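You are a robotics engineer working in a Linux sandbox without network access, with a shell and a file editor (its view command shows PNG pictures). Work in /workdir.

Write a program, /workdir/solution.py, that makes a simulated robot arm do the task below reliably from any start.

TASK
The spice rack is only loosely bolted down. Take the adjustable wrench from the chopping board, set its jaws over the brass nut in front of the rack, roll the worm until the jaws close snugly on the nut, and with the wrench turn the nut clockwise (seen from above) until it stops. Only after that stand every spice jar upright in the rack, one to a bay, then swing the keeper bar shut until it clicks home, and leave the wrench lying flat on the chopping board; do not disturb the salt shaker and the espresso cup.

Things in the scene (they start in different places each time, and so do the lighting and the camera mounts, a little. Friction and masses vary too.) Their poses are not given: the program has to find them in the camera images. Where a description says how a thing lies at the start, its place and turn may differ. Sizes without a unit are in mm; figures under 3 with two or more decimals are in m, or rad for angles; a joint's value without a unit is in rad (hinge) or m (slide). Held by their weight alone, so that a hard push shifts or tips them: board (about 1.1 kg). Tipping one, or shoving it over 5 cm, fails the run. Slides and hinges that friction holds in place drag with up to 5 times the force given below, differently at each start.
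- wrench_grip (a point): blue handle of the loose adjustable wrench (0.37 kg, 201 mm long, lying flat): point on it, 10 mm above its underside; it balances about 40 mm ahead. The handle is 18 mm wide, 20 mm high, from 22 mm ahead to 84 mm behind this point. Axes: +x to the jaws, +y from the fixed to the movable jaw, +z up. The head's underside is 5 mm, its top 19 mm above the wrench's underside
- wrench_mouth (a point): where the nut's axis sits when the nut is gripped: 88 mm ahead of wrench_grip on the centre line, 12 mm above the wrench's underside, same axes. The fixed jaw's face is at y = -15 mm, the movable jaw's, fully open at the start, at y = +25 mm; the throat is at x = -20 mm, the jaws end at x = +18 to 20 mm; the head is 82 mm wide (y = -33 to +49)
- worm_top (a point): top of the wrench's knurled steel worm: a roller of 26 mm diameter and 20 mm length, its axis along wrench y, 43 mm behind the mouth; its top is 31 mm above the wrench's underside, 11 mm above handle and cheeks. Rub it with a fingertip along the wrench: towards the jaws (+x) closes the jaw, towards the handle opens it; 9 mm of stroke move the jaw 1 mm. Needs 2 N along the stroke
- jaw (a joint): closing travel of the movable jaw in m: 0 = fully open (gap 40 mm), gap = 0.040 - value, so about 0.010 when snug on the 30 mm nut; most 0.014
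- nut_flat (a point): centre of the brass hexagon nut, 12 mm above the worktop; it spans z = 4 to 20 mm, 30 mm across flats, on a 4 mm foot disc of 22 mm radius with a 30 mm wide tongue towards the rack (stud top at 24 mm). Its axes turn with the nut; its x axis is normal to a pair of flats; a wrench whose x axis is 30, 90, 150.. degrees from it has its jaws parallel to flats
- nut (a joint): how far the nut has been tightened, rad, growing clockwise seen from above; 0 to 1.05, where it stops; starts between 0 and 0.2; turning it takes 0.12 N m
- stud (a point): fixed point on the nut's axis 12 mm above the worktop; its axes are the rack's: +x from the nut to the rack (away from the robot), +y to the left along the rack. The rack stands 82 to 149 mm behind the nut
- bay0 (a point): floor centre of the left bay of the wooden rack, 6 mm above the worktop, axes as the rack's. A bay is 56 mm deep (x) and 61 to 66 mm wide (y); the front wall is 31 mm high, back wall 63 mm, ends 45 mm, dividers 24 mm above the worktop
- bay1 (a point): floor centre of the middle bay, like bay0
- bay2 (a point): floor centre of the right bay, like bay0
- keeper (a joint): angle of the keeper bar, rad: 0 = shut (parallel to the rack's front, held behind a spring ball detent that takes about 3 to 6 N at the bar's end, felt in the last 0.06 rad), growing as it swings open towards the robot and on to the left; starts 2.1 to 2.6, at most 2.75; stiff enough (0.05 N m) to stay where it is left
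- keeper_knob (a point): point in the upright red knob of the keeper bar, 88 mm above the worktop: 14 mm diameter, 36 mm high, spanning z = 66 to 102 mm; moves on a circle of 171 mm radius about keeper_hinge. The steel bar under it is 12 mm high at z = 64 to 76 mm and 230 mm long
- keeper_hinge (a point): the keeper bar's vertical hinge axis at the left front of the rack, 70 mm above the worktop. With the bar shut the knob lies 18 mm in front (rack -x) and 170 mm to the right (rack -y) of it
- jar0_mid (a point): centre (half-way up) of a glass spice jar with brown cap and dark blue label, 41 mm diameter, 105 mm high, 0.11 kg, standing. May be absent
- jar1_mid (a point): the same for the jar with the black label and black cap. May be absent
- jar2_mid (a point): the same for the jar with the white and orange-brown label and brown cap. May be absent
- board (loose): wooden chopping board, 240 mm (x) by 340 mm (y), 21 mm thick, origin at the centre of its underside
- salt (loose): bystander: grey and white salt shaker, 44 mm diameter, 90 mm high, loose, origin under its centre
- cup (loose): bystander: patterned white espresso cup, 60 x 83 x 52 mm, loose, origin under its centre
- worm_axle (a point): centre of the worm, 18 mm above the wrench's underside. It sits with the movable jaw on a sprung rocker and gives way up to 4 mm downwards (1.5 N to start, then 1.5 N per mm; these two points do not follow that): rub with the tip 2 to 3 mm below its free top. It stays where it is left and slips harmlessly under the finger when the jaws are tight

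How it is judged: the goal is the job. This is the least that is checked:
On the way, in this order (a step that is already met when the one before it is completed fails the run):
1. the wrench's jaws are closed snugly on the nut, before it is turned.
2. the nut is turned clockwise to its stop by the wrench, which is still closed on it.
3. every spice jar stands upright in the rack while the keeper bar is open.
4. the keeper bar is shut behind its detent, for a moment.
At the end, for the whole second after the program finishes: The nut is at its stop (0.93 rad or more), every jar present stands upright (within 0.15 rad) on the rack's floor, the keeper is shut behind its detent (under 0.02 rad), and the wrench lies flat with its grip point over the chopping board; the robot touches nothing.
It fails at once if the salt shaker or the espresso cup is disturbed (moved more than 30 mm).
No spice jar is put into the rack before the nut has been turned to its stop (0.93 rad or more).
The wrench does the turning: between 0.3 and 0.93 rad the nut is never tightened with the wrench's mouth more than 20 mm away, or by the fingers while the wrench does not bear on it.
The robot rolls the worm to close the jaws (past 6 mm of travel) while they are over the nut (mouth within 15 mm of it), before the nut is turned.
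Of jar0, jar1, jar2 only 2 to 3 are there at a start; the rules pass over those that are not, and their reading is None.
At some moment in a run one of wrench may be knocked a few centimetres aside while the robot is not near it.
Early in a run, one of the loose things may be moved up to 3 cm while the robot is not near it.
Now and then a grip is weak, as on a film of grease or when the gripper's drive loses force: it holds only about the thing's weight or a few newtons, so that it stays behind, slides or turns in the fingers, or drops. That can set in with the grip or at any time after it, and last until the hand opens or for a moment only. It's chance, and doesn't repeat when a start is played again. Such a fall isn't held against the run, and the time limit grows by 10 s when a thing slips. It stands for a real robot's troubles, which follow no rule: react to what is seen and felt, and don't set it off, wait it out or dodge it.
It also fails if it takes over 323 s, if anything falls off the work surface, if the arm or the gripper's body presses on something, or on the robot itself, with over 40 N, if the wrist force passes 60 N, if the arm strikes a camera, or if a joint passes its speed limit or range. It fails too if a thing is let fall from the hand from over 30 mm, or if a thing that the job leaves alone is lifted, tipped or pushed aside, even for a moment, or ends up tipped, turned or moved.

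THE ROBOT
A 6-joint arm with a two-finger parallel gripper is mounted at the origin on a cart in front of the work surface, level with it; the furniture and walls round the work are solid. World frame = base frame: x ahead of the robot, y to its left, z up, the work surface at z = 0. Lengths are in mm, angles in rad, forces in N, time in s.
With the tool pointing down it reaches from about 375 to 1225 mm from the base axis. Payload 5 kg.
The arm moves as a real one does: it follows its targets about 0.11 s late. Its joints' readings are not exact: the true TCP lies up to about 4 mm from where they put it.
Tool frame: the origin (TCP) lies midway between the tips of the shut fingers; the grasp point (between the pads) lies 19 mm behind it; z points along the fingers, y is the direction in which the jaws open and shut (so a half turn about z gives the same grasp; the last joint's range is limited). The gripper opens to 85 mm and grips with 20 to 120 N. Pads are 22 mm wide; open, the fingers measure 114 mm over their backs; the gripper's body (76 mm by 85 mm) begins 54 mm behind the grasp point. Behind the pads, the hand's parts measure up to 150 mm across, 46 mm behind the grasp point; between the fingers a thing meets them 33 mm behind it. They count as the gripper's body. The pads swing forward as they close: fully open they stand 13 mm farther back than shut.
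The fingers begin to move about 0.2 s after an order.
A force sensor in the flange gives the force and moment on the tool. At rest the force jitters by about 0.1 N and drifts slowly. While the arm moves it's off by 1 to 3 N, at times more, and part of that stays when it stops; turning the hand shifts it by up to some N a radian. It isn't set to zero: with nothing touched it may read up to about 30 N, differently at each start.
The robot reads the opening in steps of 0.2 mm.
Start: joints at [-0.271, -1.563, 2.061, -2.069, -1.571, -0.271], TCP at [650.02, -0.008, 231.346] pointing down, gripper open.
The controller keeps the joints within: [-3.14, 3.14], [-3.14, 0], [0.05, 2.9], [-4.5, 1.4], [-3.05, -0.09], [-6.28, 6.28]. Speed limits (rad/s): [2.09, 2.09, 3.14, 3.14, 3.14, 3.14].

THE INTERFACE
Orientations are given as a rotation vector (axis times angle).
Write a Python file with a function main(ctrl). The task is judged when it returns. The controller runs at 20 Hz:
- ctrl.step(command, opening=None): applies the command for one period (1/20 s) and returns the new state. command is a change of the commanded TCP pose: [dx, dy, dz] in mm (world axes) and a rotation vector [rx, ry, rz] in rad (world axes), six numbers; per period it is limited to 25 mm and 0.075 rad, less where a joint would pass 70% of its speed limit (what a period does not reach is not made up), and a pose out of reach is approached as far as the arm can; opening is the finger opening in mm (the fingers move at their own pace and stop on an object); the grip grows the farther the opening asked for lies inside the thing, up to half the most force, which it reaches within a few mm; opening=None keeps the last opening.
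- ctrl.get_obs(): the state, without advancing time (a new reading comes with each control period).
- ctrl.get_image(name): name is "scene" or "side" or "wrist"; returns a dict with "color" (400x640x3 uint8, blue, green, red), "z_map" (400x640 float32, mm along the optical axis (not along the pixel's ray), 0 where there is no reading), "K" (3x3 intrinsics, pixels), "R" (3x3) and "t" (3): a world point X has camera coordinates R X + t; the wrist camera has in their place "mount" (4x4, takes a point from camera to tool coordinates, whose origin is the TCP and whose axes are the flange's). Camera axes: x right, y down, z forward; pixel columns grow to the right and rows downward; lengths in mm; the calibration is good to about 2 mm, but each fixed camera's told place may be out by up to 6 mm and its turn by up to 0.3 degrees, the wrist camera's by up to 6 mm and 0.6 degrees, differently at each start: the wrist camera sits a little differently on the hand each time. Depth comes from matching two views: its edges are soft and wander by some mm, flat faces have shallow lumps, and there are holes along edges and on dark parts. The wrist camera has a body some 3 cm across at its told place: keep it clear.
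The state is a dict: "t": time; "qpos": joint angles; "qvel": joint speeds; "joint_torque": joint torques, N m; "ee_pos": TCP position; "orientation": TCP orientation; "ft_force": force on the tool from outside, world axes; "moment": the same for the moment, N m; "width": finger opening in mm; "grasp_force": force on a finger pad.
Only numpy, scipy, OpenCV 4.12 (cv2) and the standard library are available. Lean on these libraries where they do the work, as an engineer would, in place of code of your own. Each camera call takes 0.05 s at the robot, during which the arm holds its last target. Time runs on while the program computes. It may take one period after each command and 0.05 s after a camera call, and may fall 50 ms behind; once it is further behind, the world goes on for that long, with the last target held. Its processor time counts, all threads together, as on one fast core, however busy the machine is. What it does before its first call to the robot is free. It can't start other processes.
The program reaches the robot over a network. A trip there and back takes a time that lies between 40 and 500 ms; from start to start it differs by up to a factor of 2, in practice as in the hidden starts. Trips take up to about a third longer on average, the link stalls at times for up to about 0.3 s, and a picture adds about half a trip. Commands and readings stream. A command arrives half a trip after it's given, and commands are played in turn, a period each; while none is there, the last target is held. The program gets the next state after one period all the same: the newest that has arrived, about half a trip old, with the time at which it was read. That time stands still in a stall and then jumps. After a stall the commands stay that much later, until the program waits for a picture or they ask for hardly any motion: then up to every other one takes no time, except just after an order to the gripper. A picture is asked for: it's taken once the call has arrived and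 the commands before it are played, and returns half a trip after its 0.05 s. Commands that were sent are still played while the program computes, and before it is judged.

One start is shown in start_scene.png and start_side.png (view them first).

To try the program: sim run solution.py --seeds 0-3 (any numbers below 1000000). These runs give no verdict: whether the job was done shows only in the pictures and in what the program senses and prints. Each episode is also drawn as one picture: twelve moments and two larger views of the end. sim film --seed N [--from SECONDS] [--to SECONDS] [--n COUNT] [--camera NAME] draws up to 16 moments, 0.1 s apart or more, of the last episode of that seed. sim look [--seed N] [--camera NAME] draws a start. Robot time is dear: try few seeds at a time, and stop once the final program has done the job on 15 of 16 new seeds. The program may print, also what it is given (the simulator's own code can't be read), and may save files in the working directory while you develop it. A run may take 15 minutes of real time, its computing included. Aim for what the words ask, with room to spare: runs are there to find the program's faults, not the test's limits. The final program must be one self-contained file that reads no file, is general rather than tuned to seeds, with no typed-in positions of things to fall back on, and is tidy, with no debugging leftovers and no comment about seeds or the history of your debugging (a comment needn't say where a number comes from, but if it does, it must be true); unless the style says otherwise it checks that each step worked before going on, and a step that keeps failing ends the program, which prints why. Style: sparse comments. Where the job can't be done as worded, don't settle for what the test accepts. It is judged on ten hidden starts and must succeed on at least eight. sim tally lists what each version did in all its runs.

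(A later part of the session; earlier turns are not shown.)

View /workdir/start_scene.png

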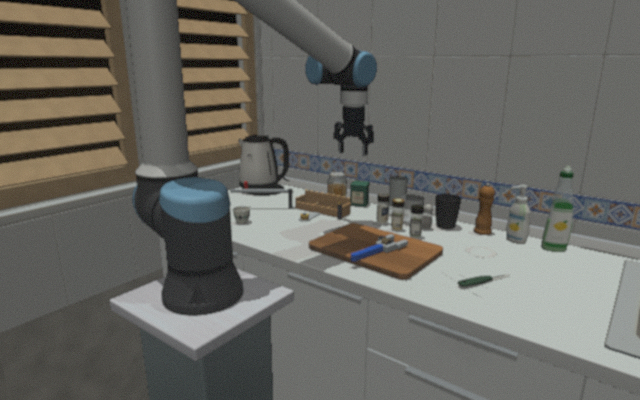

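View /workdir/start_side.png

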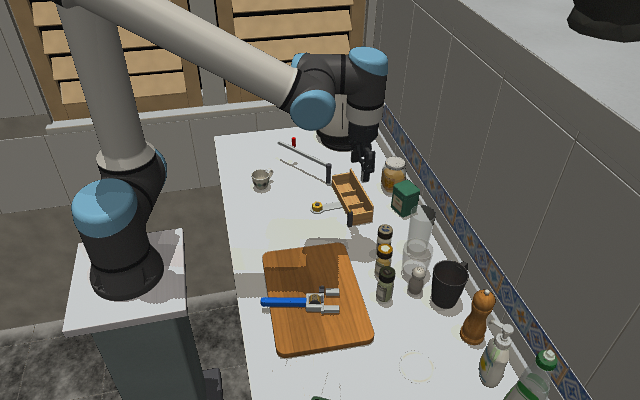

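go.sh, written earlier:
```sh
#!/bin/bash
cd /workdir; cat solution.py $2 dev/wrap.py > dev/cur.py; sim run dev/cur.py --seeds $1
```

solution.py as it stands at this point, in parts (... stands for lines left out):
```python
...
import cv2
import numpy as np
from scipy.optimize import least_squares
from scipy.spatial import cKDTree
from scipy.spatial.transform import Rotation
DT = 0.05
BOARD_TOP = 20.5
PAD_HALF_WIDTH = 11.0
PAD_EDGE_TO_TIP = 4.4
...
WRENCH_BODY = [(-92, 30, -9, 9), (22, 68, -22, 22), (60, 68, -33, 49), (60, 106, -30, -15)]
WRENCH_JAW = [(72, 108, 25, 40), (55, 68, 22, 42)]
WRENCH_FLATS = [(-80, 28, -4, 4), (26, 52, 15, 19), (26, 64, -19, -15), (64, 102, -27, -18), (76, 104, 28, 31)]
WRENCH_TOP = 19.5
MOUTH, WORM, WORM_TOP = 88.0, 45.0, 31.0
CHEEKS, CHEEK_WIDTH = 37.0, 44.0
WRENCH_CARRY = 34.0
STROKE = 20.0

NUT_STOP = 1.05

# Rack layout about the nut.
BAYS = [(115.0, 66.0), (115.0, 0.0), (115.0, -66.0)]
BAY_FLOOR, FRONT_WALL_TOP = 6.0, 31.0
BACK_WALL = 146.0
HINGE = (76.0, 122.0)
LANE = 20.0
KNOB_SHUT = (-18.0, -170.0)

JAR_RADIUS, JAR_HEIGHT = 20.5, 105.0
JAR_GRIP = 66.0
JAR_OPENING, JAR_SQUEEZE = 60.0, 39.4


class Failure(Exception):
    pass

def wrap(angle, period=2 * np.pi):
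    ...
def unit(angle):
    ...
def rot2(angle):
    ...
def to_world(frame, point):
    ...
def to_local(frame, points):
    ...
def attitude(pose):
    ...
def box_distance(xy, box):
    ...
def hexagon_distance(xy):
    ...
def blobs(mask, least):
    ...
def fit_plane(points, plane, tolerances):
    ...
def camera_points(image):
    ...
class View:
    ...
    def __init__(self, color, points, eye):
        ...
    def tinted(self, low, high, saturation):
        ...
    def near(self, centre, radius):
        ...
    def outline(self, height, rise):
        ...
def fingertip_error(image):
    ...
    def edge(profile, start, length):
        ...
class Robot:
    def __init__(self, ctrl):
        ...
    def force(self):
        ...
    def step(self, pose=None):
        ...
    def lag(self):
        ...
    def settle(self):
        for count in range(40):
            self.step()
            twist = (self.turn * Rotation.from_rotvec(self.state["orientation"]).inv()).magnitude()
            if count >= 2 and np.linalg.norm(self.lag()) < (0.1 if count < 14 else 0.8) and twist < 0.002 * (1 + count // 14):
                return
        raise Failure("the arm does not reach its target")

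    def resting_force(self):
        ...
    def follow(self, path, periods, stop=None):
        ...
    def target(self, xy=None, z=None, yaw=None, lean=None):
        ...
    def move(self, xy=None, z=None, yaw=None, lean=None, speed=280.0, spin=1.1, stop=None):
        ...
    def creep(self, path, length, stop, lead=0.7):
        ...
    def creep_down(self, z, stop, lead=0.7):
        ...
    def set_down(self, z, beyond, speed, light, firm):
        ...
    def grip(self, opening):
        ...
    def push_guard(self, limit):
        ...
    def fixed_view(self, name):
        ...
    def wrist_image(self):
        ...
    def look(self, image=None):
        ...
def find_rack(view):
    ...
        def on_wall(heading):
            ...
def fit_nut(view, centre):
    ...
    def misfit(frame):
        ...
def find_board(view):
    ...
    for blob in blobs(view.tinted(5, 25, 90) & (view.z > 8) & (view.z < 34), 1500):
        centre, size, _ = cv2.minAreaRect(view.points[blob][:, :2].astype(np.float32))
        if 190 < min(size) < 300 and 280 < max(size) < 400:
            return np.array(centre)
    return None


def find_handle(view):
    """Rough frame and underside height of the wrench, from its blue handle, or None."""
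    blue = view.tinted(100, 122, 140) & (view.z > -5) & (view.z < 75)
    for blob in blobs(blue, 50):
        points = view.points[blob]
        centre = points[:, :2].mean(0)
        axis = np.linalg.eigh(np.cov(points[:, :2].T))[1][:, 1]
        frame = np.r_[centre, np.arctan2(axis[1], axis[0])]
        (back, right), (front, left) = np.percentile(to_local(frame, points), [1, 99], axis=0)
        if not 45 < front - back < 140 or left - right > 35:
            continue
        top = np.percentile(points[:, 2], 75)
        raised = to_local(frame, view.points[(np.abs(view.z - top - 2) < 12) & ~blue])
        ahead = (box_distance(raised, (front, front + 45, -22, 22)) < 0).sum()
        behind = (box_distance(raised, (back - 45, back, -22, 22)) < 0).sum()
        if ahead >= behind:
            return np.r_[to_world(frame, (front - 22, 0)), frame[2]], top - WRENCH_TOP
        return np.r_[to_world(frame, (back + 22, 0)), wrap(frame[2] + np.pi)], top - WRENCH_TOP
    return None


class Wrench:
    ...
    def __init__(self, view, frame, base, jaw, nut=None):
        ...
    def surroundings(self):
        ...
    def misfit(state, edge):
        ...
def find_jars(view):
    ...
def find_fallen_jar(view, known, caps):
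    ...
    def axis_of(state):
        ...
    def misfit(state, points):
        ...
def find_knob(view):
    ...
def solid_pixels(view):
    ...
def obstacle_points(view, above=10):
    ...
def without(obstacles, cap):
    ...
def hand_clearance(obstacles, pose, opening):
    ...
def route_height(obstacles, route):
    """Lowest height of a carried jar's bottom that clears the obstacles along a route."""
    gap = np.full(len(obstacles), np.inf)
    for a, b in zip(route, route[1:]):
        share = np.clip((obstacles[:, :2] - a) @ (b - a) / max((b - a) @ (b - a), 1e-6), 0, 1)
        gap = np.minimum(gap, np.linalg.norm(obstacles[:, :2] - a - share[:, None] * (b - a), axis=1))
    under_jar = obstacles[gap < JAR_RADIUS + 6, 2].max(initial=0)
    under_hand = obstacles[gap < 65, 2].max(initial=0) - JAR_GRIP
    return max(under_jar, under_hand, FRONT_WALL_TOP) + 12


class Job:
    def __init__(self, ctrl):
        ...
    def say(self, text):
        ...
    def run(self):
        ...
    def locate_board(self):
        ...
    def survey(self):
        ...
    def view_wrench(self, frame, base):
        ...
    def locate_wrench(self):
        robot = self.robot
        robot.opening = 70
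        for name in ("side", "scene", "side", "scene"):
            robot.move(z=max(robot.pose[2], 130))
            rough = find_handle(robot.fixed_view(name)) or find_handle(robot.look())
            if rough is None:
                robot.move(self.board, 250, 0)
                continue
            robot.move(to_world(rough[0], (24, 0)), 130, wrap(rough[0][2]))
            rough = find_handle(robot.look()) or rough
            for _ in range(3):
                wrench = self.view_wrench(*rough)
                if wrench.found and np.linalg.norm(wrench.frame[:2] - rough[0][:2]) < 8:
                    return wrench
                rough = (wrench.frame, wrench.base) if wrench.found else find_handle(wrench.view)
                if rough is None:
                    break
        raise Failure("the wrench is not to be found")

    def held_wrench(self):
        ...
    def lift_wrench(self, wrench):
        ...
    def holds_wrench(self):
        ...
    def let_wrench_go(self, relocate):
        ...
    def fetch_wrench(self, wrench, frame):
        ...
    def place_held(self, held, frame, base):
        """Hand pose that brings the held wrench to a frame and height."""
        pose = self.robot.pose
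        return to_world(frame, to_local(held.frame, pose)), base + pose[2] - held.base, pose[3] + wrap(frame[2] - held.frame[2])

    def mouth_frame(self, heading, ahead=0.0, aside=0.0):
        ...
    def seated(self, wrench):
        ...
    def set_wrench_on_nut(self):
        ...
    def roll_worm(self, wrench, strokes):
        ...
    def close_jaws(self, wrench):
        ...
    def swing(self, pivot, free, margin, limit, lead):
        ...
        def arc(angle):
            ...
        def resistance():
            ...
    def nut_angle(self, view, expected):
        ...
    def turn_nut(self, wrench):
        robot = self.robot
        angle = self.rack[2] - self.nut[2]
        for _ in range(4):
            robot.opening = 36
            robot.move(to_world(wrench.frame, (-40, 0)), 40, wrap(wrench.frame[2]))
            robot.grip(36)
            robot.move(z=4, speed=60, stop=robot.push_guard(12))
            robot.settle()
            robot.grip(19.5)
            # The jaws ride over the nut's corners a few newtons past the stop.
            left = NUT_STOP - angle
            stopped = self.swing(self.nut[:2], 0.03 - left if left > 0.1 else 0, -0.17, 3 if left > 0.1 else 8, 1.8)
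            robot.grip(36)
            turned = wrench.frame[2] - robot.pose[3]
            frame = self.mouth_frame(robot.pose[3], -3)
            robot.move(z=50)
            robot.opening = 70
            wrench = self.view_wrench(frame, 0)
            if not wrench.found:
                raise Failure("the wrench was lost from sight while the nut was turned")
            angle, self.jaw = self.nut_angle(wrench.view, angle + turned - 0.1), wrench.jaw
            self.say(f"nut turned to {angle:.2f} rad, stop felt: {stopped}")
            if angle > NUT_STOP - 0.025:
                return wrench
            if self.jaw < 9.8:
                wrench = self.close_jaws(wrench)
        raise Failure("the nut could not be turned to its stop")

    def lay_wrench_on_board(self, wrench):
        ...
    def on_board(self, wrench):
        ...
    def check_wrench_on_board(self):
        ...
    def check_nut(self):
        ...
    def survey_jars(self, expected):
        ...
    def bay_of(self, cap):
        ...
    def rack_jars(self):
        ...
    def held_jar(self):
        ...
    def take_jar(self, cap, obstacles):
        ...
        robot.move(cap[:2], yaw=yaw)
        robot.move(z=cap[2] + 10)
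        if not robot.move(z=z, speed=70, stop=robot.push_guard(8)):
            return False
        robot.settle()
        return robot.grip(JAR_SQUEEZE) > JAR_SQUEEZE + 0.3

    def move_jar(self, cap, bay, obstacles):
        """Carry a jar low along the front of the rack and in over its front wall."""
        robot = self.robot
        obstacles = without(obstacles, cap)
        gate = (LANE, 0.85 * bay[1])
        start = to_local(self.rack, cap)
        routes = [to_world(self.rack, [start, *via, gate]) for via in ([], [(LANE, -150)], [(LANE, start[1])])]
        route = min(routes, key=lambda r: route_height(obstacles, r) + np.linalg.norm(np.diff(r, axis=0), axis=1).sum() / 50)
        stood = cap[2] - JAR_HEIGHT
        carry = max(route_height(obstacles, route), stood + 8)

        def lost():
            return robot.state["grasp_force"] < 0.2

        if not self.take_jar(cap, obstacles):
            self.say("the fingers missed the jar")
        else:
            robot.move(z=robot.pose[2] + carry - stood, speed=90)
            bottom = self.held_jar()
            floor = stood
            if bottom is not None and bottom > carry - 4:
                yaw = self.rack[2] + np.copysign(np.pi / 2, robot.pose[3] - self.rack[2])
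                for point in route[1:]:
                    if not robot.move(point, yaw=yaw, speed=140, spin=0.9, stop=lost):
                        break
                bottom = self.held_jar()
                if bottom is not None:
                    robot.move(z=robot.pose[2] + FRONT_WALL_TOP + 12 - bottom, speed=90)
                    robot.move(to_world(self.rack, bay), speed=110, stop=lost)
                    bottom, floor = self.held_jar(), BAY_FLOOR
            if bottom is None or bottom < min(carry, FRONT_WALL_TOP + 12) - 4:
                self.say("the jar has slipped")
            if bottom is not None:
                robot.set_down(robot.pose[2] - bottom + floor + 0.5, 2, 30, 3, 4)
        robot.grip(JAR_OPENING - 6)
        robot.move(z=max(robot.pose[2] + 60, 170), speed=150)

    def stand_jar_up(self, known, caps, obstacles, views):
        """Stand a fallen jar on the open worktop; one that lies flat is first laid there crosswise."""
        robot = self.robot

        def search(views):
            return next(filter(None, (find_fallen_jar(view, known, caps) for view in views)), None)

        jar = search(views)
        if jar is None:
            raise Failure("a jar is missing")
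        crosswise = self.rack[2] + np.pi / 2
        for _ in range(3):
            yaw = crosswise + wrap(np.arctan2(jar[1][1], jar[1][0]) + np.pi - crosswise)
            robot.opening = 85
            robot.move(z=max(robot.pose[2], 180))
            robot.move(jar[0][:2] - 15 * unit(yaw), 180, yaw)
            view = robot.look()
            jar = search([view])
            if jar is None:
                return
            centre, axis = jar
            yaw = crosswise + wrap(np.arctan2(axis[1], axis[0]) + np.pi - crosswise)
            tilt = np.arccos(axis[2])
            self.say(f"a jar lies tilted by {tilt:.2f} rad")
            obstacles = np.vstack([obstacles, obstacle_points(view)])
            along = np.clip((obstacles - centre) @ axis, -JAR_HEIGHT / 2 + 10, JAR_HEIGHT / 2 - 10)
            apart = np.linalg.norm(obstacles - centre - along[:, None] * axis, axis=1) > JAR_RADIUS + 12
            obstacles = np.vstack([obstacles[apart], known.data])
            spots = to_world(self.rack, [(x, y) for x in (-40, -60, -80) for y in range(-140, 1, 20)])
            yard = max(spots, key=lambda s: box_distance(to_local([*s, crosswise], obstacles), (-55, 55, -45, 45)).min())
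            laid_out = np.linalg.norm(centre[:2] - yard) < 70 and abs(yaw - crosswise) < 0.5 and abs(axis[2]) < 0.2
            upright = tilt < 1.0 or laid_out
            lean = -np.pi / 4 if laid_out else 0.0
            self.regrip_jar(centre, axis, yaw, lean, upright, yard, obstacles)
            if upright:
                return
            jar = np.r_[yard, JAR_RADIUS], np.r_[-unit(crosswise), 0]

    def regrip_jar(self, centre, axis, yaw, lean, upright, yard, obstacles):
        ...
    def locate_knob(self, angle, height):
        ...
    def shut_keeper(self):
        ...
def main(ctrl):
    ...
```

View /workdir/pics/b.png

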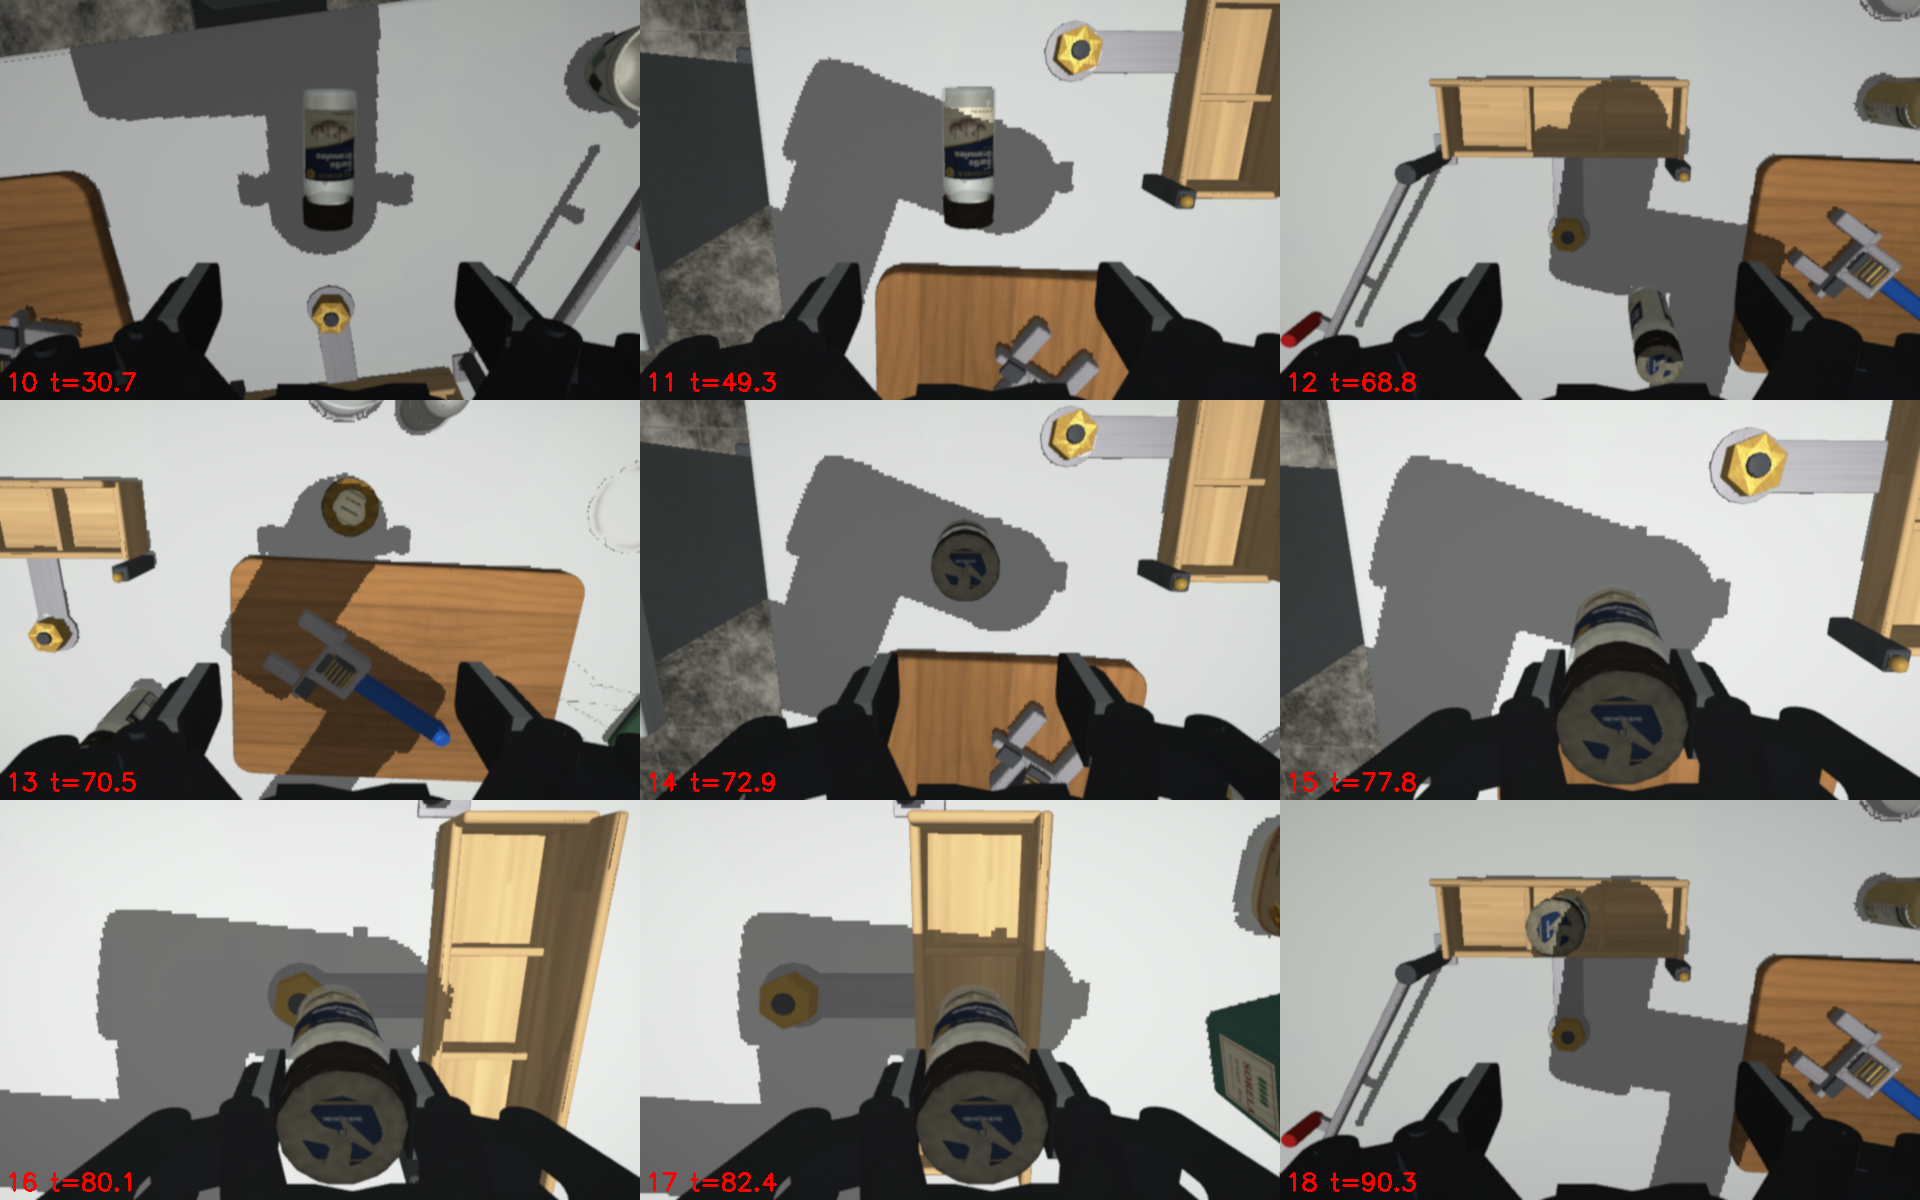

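```bash
cd /workdir; python3 - <<'E'
s=open('solution.py').read()
def rep(a,b):
    global s
    assert s.count(a)==1,(s.count(a),a);s=s.replace(a,b)
def sec(a,b,new):
    global s
    i=s.index(a);j=s.index(b,i);s=s[:i]+new+s[j:]
sec("    def move_jar","    def stand_jar_up",'''    def carry_jar(self, route, speed, yaw=None):
        """Follow a route; returns the height of the jar's bottom, or None if it was lost on the way."""
        robot = self.robot
        for point in route:
            if not robot.move(point, yaw=yaw, speed=speed, spin=0.9, stop=lambda: robot.state["grasp_force"] < 0.2):
                if self.held_jar() is None:
                    return None
                robot.move(point, yaw=yaw, speed=speed, spin=0.9)
        return self.held_jar()

    def move_jar(self, cap, bay, obstacles):
        """Carry a jar low along the front of the rack and in over its front wall."""
        robot = self.robot
        obstacles = without(obstacles, cap)
        start, gate = to_local(self.rack, cap), (LANE, 0.85 * bay[1])
        routes = [to_world(self.rack, [start, *via, gate]) for via in ([], [(LANE, -150)], [(LANE, start[1])])]
        route = min(routes, key=lambda r: route_height(obstacles, r) + np.hypot(*np.diff(r, axis=0).T).sum() / 50)
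        floor = cap[2] - JAR_HEIGHT
        carry = max(route_height(obstacles, route), floor + 8)
        if self.take_jar(cap, obstacles):
            robot.move(z=robot.pose[2] + carry - floor, speed=90)
            bottom = self.held_jar()
            if bottom is not None and bottom > carry - 4:
                yaw = self.rack[2] + np.copysign(np.pi / 2, robot.pose[3] - self.rack[2])
                bottom, floor = self.carry_jar(route[1:], 140, yaw), BAY_FLOOR
                if bottom is not None:
                    robot.move(z=robot.pose[2] + JAR_CARRY - bottom, speed=90)
                    bottom = self.carry_jar([to_world(self.rack, bay)], 110)
            if bottom is None or bottom < JAR_CARRY - 4:
                self.say("the jar has slipped")
            if bottom is not None:
                robot.set_down(robot.pose[2] - bottom + floor + 0.5, 2, 30, 3, 4)
        else:
            self.say("the fingers missed the jar")
        robot.grip(JAR_OPENING - 6)
        robot.move(z=max(robot.pose[2] + 60, 170), speed=150)

''')
rep("BAY_FLOOR, FRONT_WALL_TOP = 6.0, 31.0","BAY_FLOOR = 6.0")
rep("JAR_GRIP = 66.0","JAR_GRIP, JAR_CARRY = 66.0, 43.0")
rep("max(under_jar, under_hand, FRONT_WALL_TOP) + 12","max(under_jar + 12, under_hand + 12, JAR_CARRY)")
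rep("if angle > NUT_STOP - 0.025:","if angle > NUT_STOP - (0.05 if stopped else 0.025):")
rep('''def find_handle(view):
    """Rough frame and underside height of the wrench, from its blue handle, or None."""
    blue = view.tinted(100, 122, 140) & (view.z > -5) & (view.z < 75)''','''def find_handle(view, rack):
    """Rough frame and underside height of the wrench, from its blue handle, or None."""
    blue = view.tinted(100, 122, 140) & (view.z > -5) & (view.z < 75) & (view.points[..., 0] < rack[0] + BACK_WALL)''')
rep("find_handle(robot.fixed_view(name)) or find_handle(robot.look())","find_handle(robot.fixed_view(name), self.rack) or find_handle(robot.look(), self.rack)")
rep("find_handle(robot.look()) or rough","find_handle(robot.look(), self.rack) or rough")
rep("find_handle(wrench.view)","find_handle(wrench.view, self.rack)")
rep('''        return to_world(frame, to_local(held.frame, pose)), base + pose[2] - held.base, pose[3] + wrap(frame[2] - held.frame[2])''','''        xy = to_world(frame, to_local(held.frame, pose))
        return xy, base + pose[2] - held.base, pose[3] + wrap(frame[2] - held.frame[2])''')
rep('''            if count >= 2 and np.linalg.norm(self.lag()) < (0.1 if count < 14 else 0.8) and twist < 0.002 * (1 + count // 14):
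                return''','''            slack = 1 if count < 14 else 8  # a load keeps the arm slightly off its target
            if count >= 2 and np.linalg.norm(self.lag()) < 0.1 * slack and twist < 0.002 * slack:
                return''')
rep('''            # The jaws ride over the nut's corners a few newtons past the stop.
            left = NUT_STOP - angle
            stopped = self.swing(self.nut[:2], 0.03 - left if left > 0.1 else 0, -0.17, 3 if left > 0.1 else 8, 1.8)
''','''            # The jaws ride over the nut's corners a few newtons past the stop, so the limit is low.
            free, limit = (angle + 0.03 - NUT_STOP, 3) if angle < NUT_STOP - 0.1 else (0, 8)
            stopped = self.swing(self.nut[:2], free, -0.17, limit, 1.8)
''')
open('solution.py','w').write(s)
E
awk 'length>120' solution.py; time dev/go.sh 10-13 | grep -v '^ *W '
```

```text
            yard = max(spots, key=lambda s: box_distance(to_local([*s, crosswise], obstacles), (-55, 55, -45, 45)).min())
seed 10: ran (175.75 s, 0.86 s of it while the program computed)
  peaks (forces smoothed over 0.04 s; joint_speed as a share of its limit): {'wrist_N': 22.07, 'joint_speed': 0.43}
  printed:
       3.8 s  nut at [562.4 154.7], tightened 0.12 rad
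      28.2 s  the jaws are over the nut
      43.9 s  jaw travel 11.2 mm
      54.9 s  nut turned to 1.06 rad, stop felt: True
      69.7 s  the wrench lies on the board
      72.4 s  nut at 1.06 rad
      75.8 s  0 of 3 jars in the rack
      96.7 s  1 of 3 jars in the rack
     120.2 s  2 of 3 jars in the rack
     140.9 s  3 of 3 jars in the rack
     166.7 s  keeper at 0.000 rad, stop felt: True
     174.0 s  done
    /workdir/data/r_21884961.pkl
seed 11: ran (84.08 s, 0.99 s of it while the program computed)
  peaks (forces smoothed over 0.04 s; joint_speed as a share of its limit): {'wrist_N': 24.49, 'joint_speed': 0.52}
  printed:
       3.9 s  nut at [511.1 157.2], tightened 0.16 rad
      27.2 s  the jaws are over the nut
      43.5 s  jaw travel 11.0 mm
      55.7 s  nut turned to 1.06 rad, stop felt: True
      65.0 s  the wrench has slipped
      71.5 s  the wrench lies on the board
      73.8 s  nut at 1.06 rad
      82.1 s  0 of 2 jars in the rack
      82.1 s  stopped: a jar is missing
    /workdir/data/r_21643367.pkl
seed 12: ran (147.86 s, 1.06 s of it while the program computed)
  peaks (forces smoothed over 0.04 s; joint_speed as a share of its limit): {'wrist_N': 20.93, 'joint_speed': 0.46}
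  printed:
       4.3 s  nut at [516.1 242.7], tightened 0.17 rad
      27.7 s  the jaws are over the nut
      42.8 s  jaw travel 10.6 mm
      53.5 s  nut turned to 1.06 rad, stop felt: True
      67.9 s  the wrench lies on the board
      70.8 s  nut at 1.06 rad
      74.3 s  0 of 2 jars in the rack
      95.0 s  1 of 2 jars in the rack
     117.0 s  2 of 2 jars in the rack
     140.6 s  keeper at -0.002 rad, stop felt: True
     146.2 s  done
    /workdir/data/r_21817718.pkl
seed 13: ran (176.94 s, 0.75 s of it while the program computed)
  peaks (forces smoothed over 0.04 s; joint_speed as a share of its limit): {'wrist_N': 21.01, 'joint_speed': 0.42}
  printed:
       4.2 s  nut at [581.7  82.6], tightened 0.14 rad
      26.2 s  the jaws are over the nut
      43.2 s  jaw travel 10.6 mm
      55.3 s  nut turned to 1.07 rad, stop felt: True
      70.9 s  the wrench lies on the board
      73.6 s  nut at 1.07 rad
      77.3 s  0 of 3 jars in the rack
      99.9 s  1 of 3 jars in the rack
     122.1 s  2 of 3 jars in the rack
     144.0 s  3 of 3 jars in the rack
     169.4 s  keeper at 0.006 rad, stop felt: True
     175.3 s  done
    /workdir/data/r_21894125.pkl
seed 10 drawn, picture: /workdir/pics/film_26_10.png
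seed 11 drawn, picture: /workdir/pics/film_26_11.png
seed 12 drawn, picture: /workdir/pics/film_26_12.png
seed 13 drawn, picture: /workdir/pics/film_26_13.png
4 run

real	7m57.043s
user	0m0.071s
sys	0m0.017s
```

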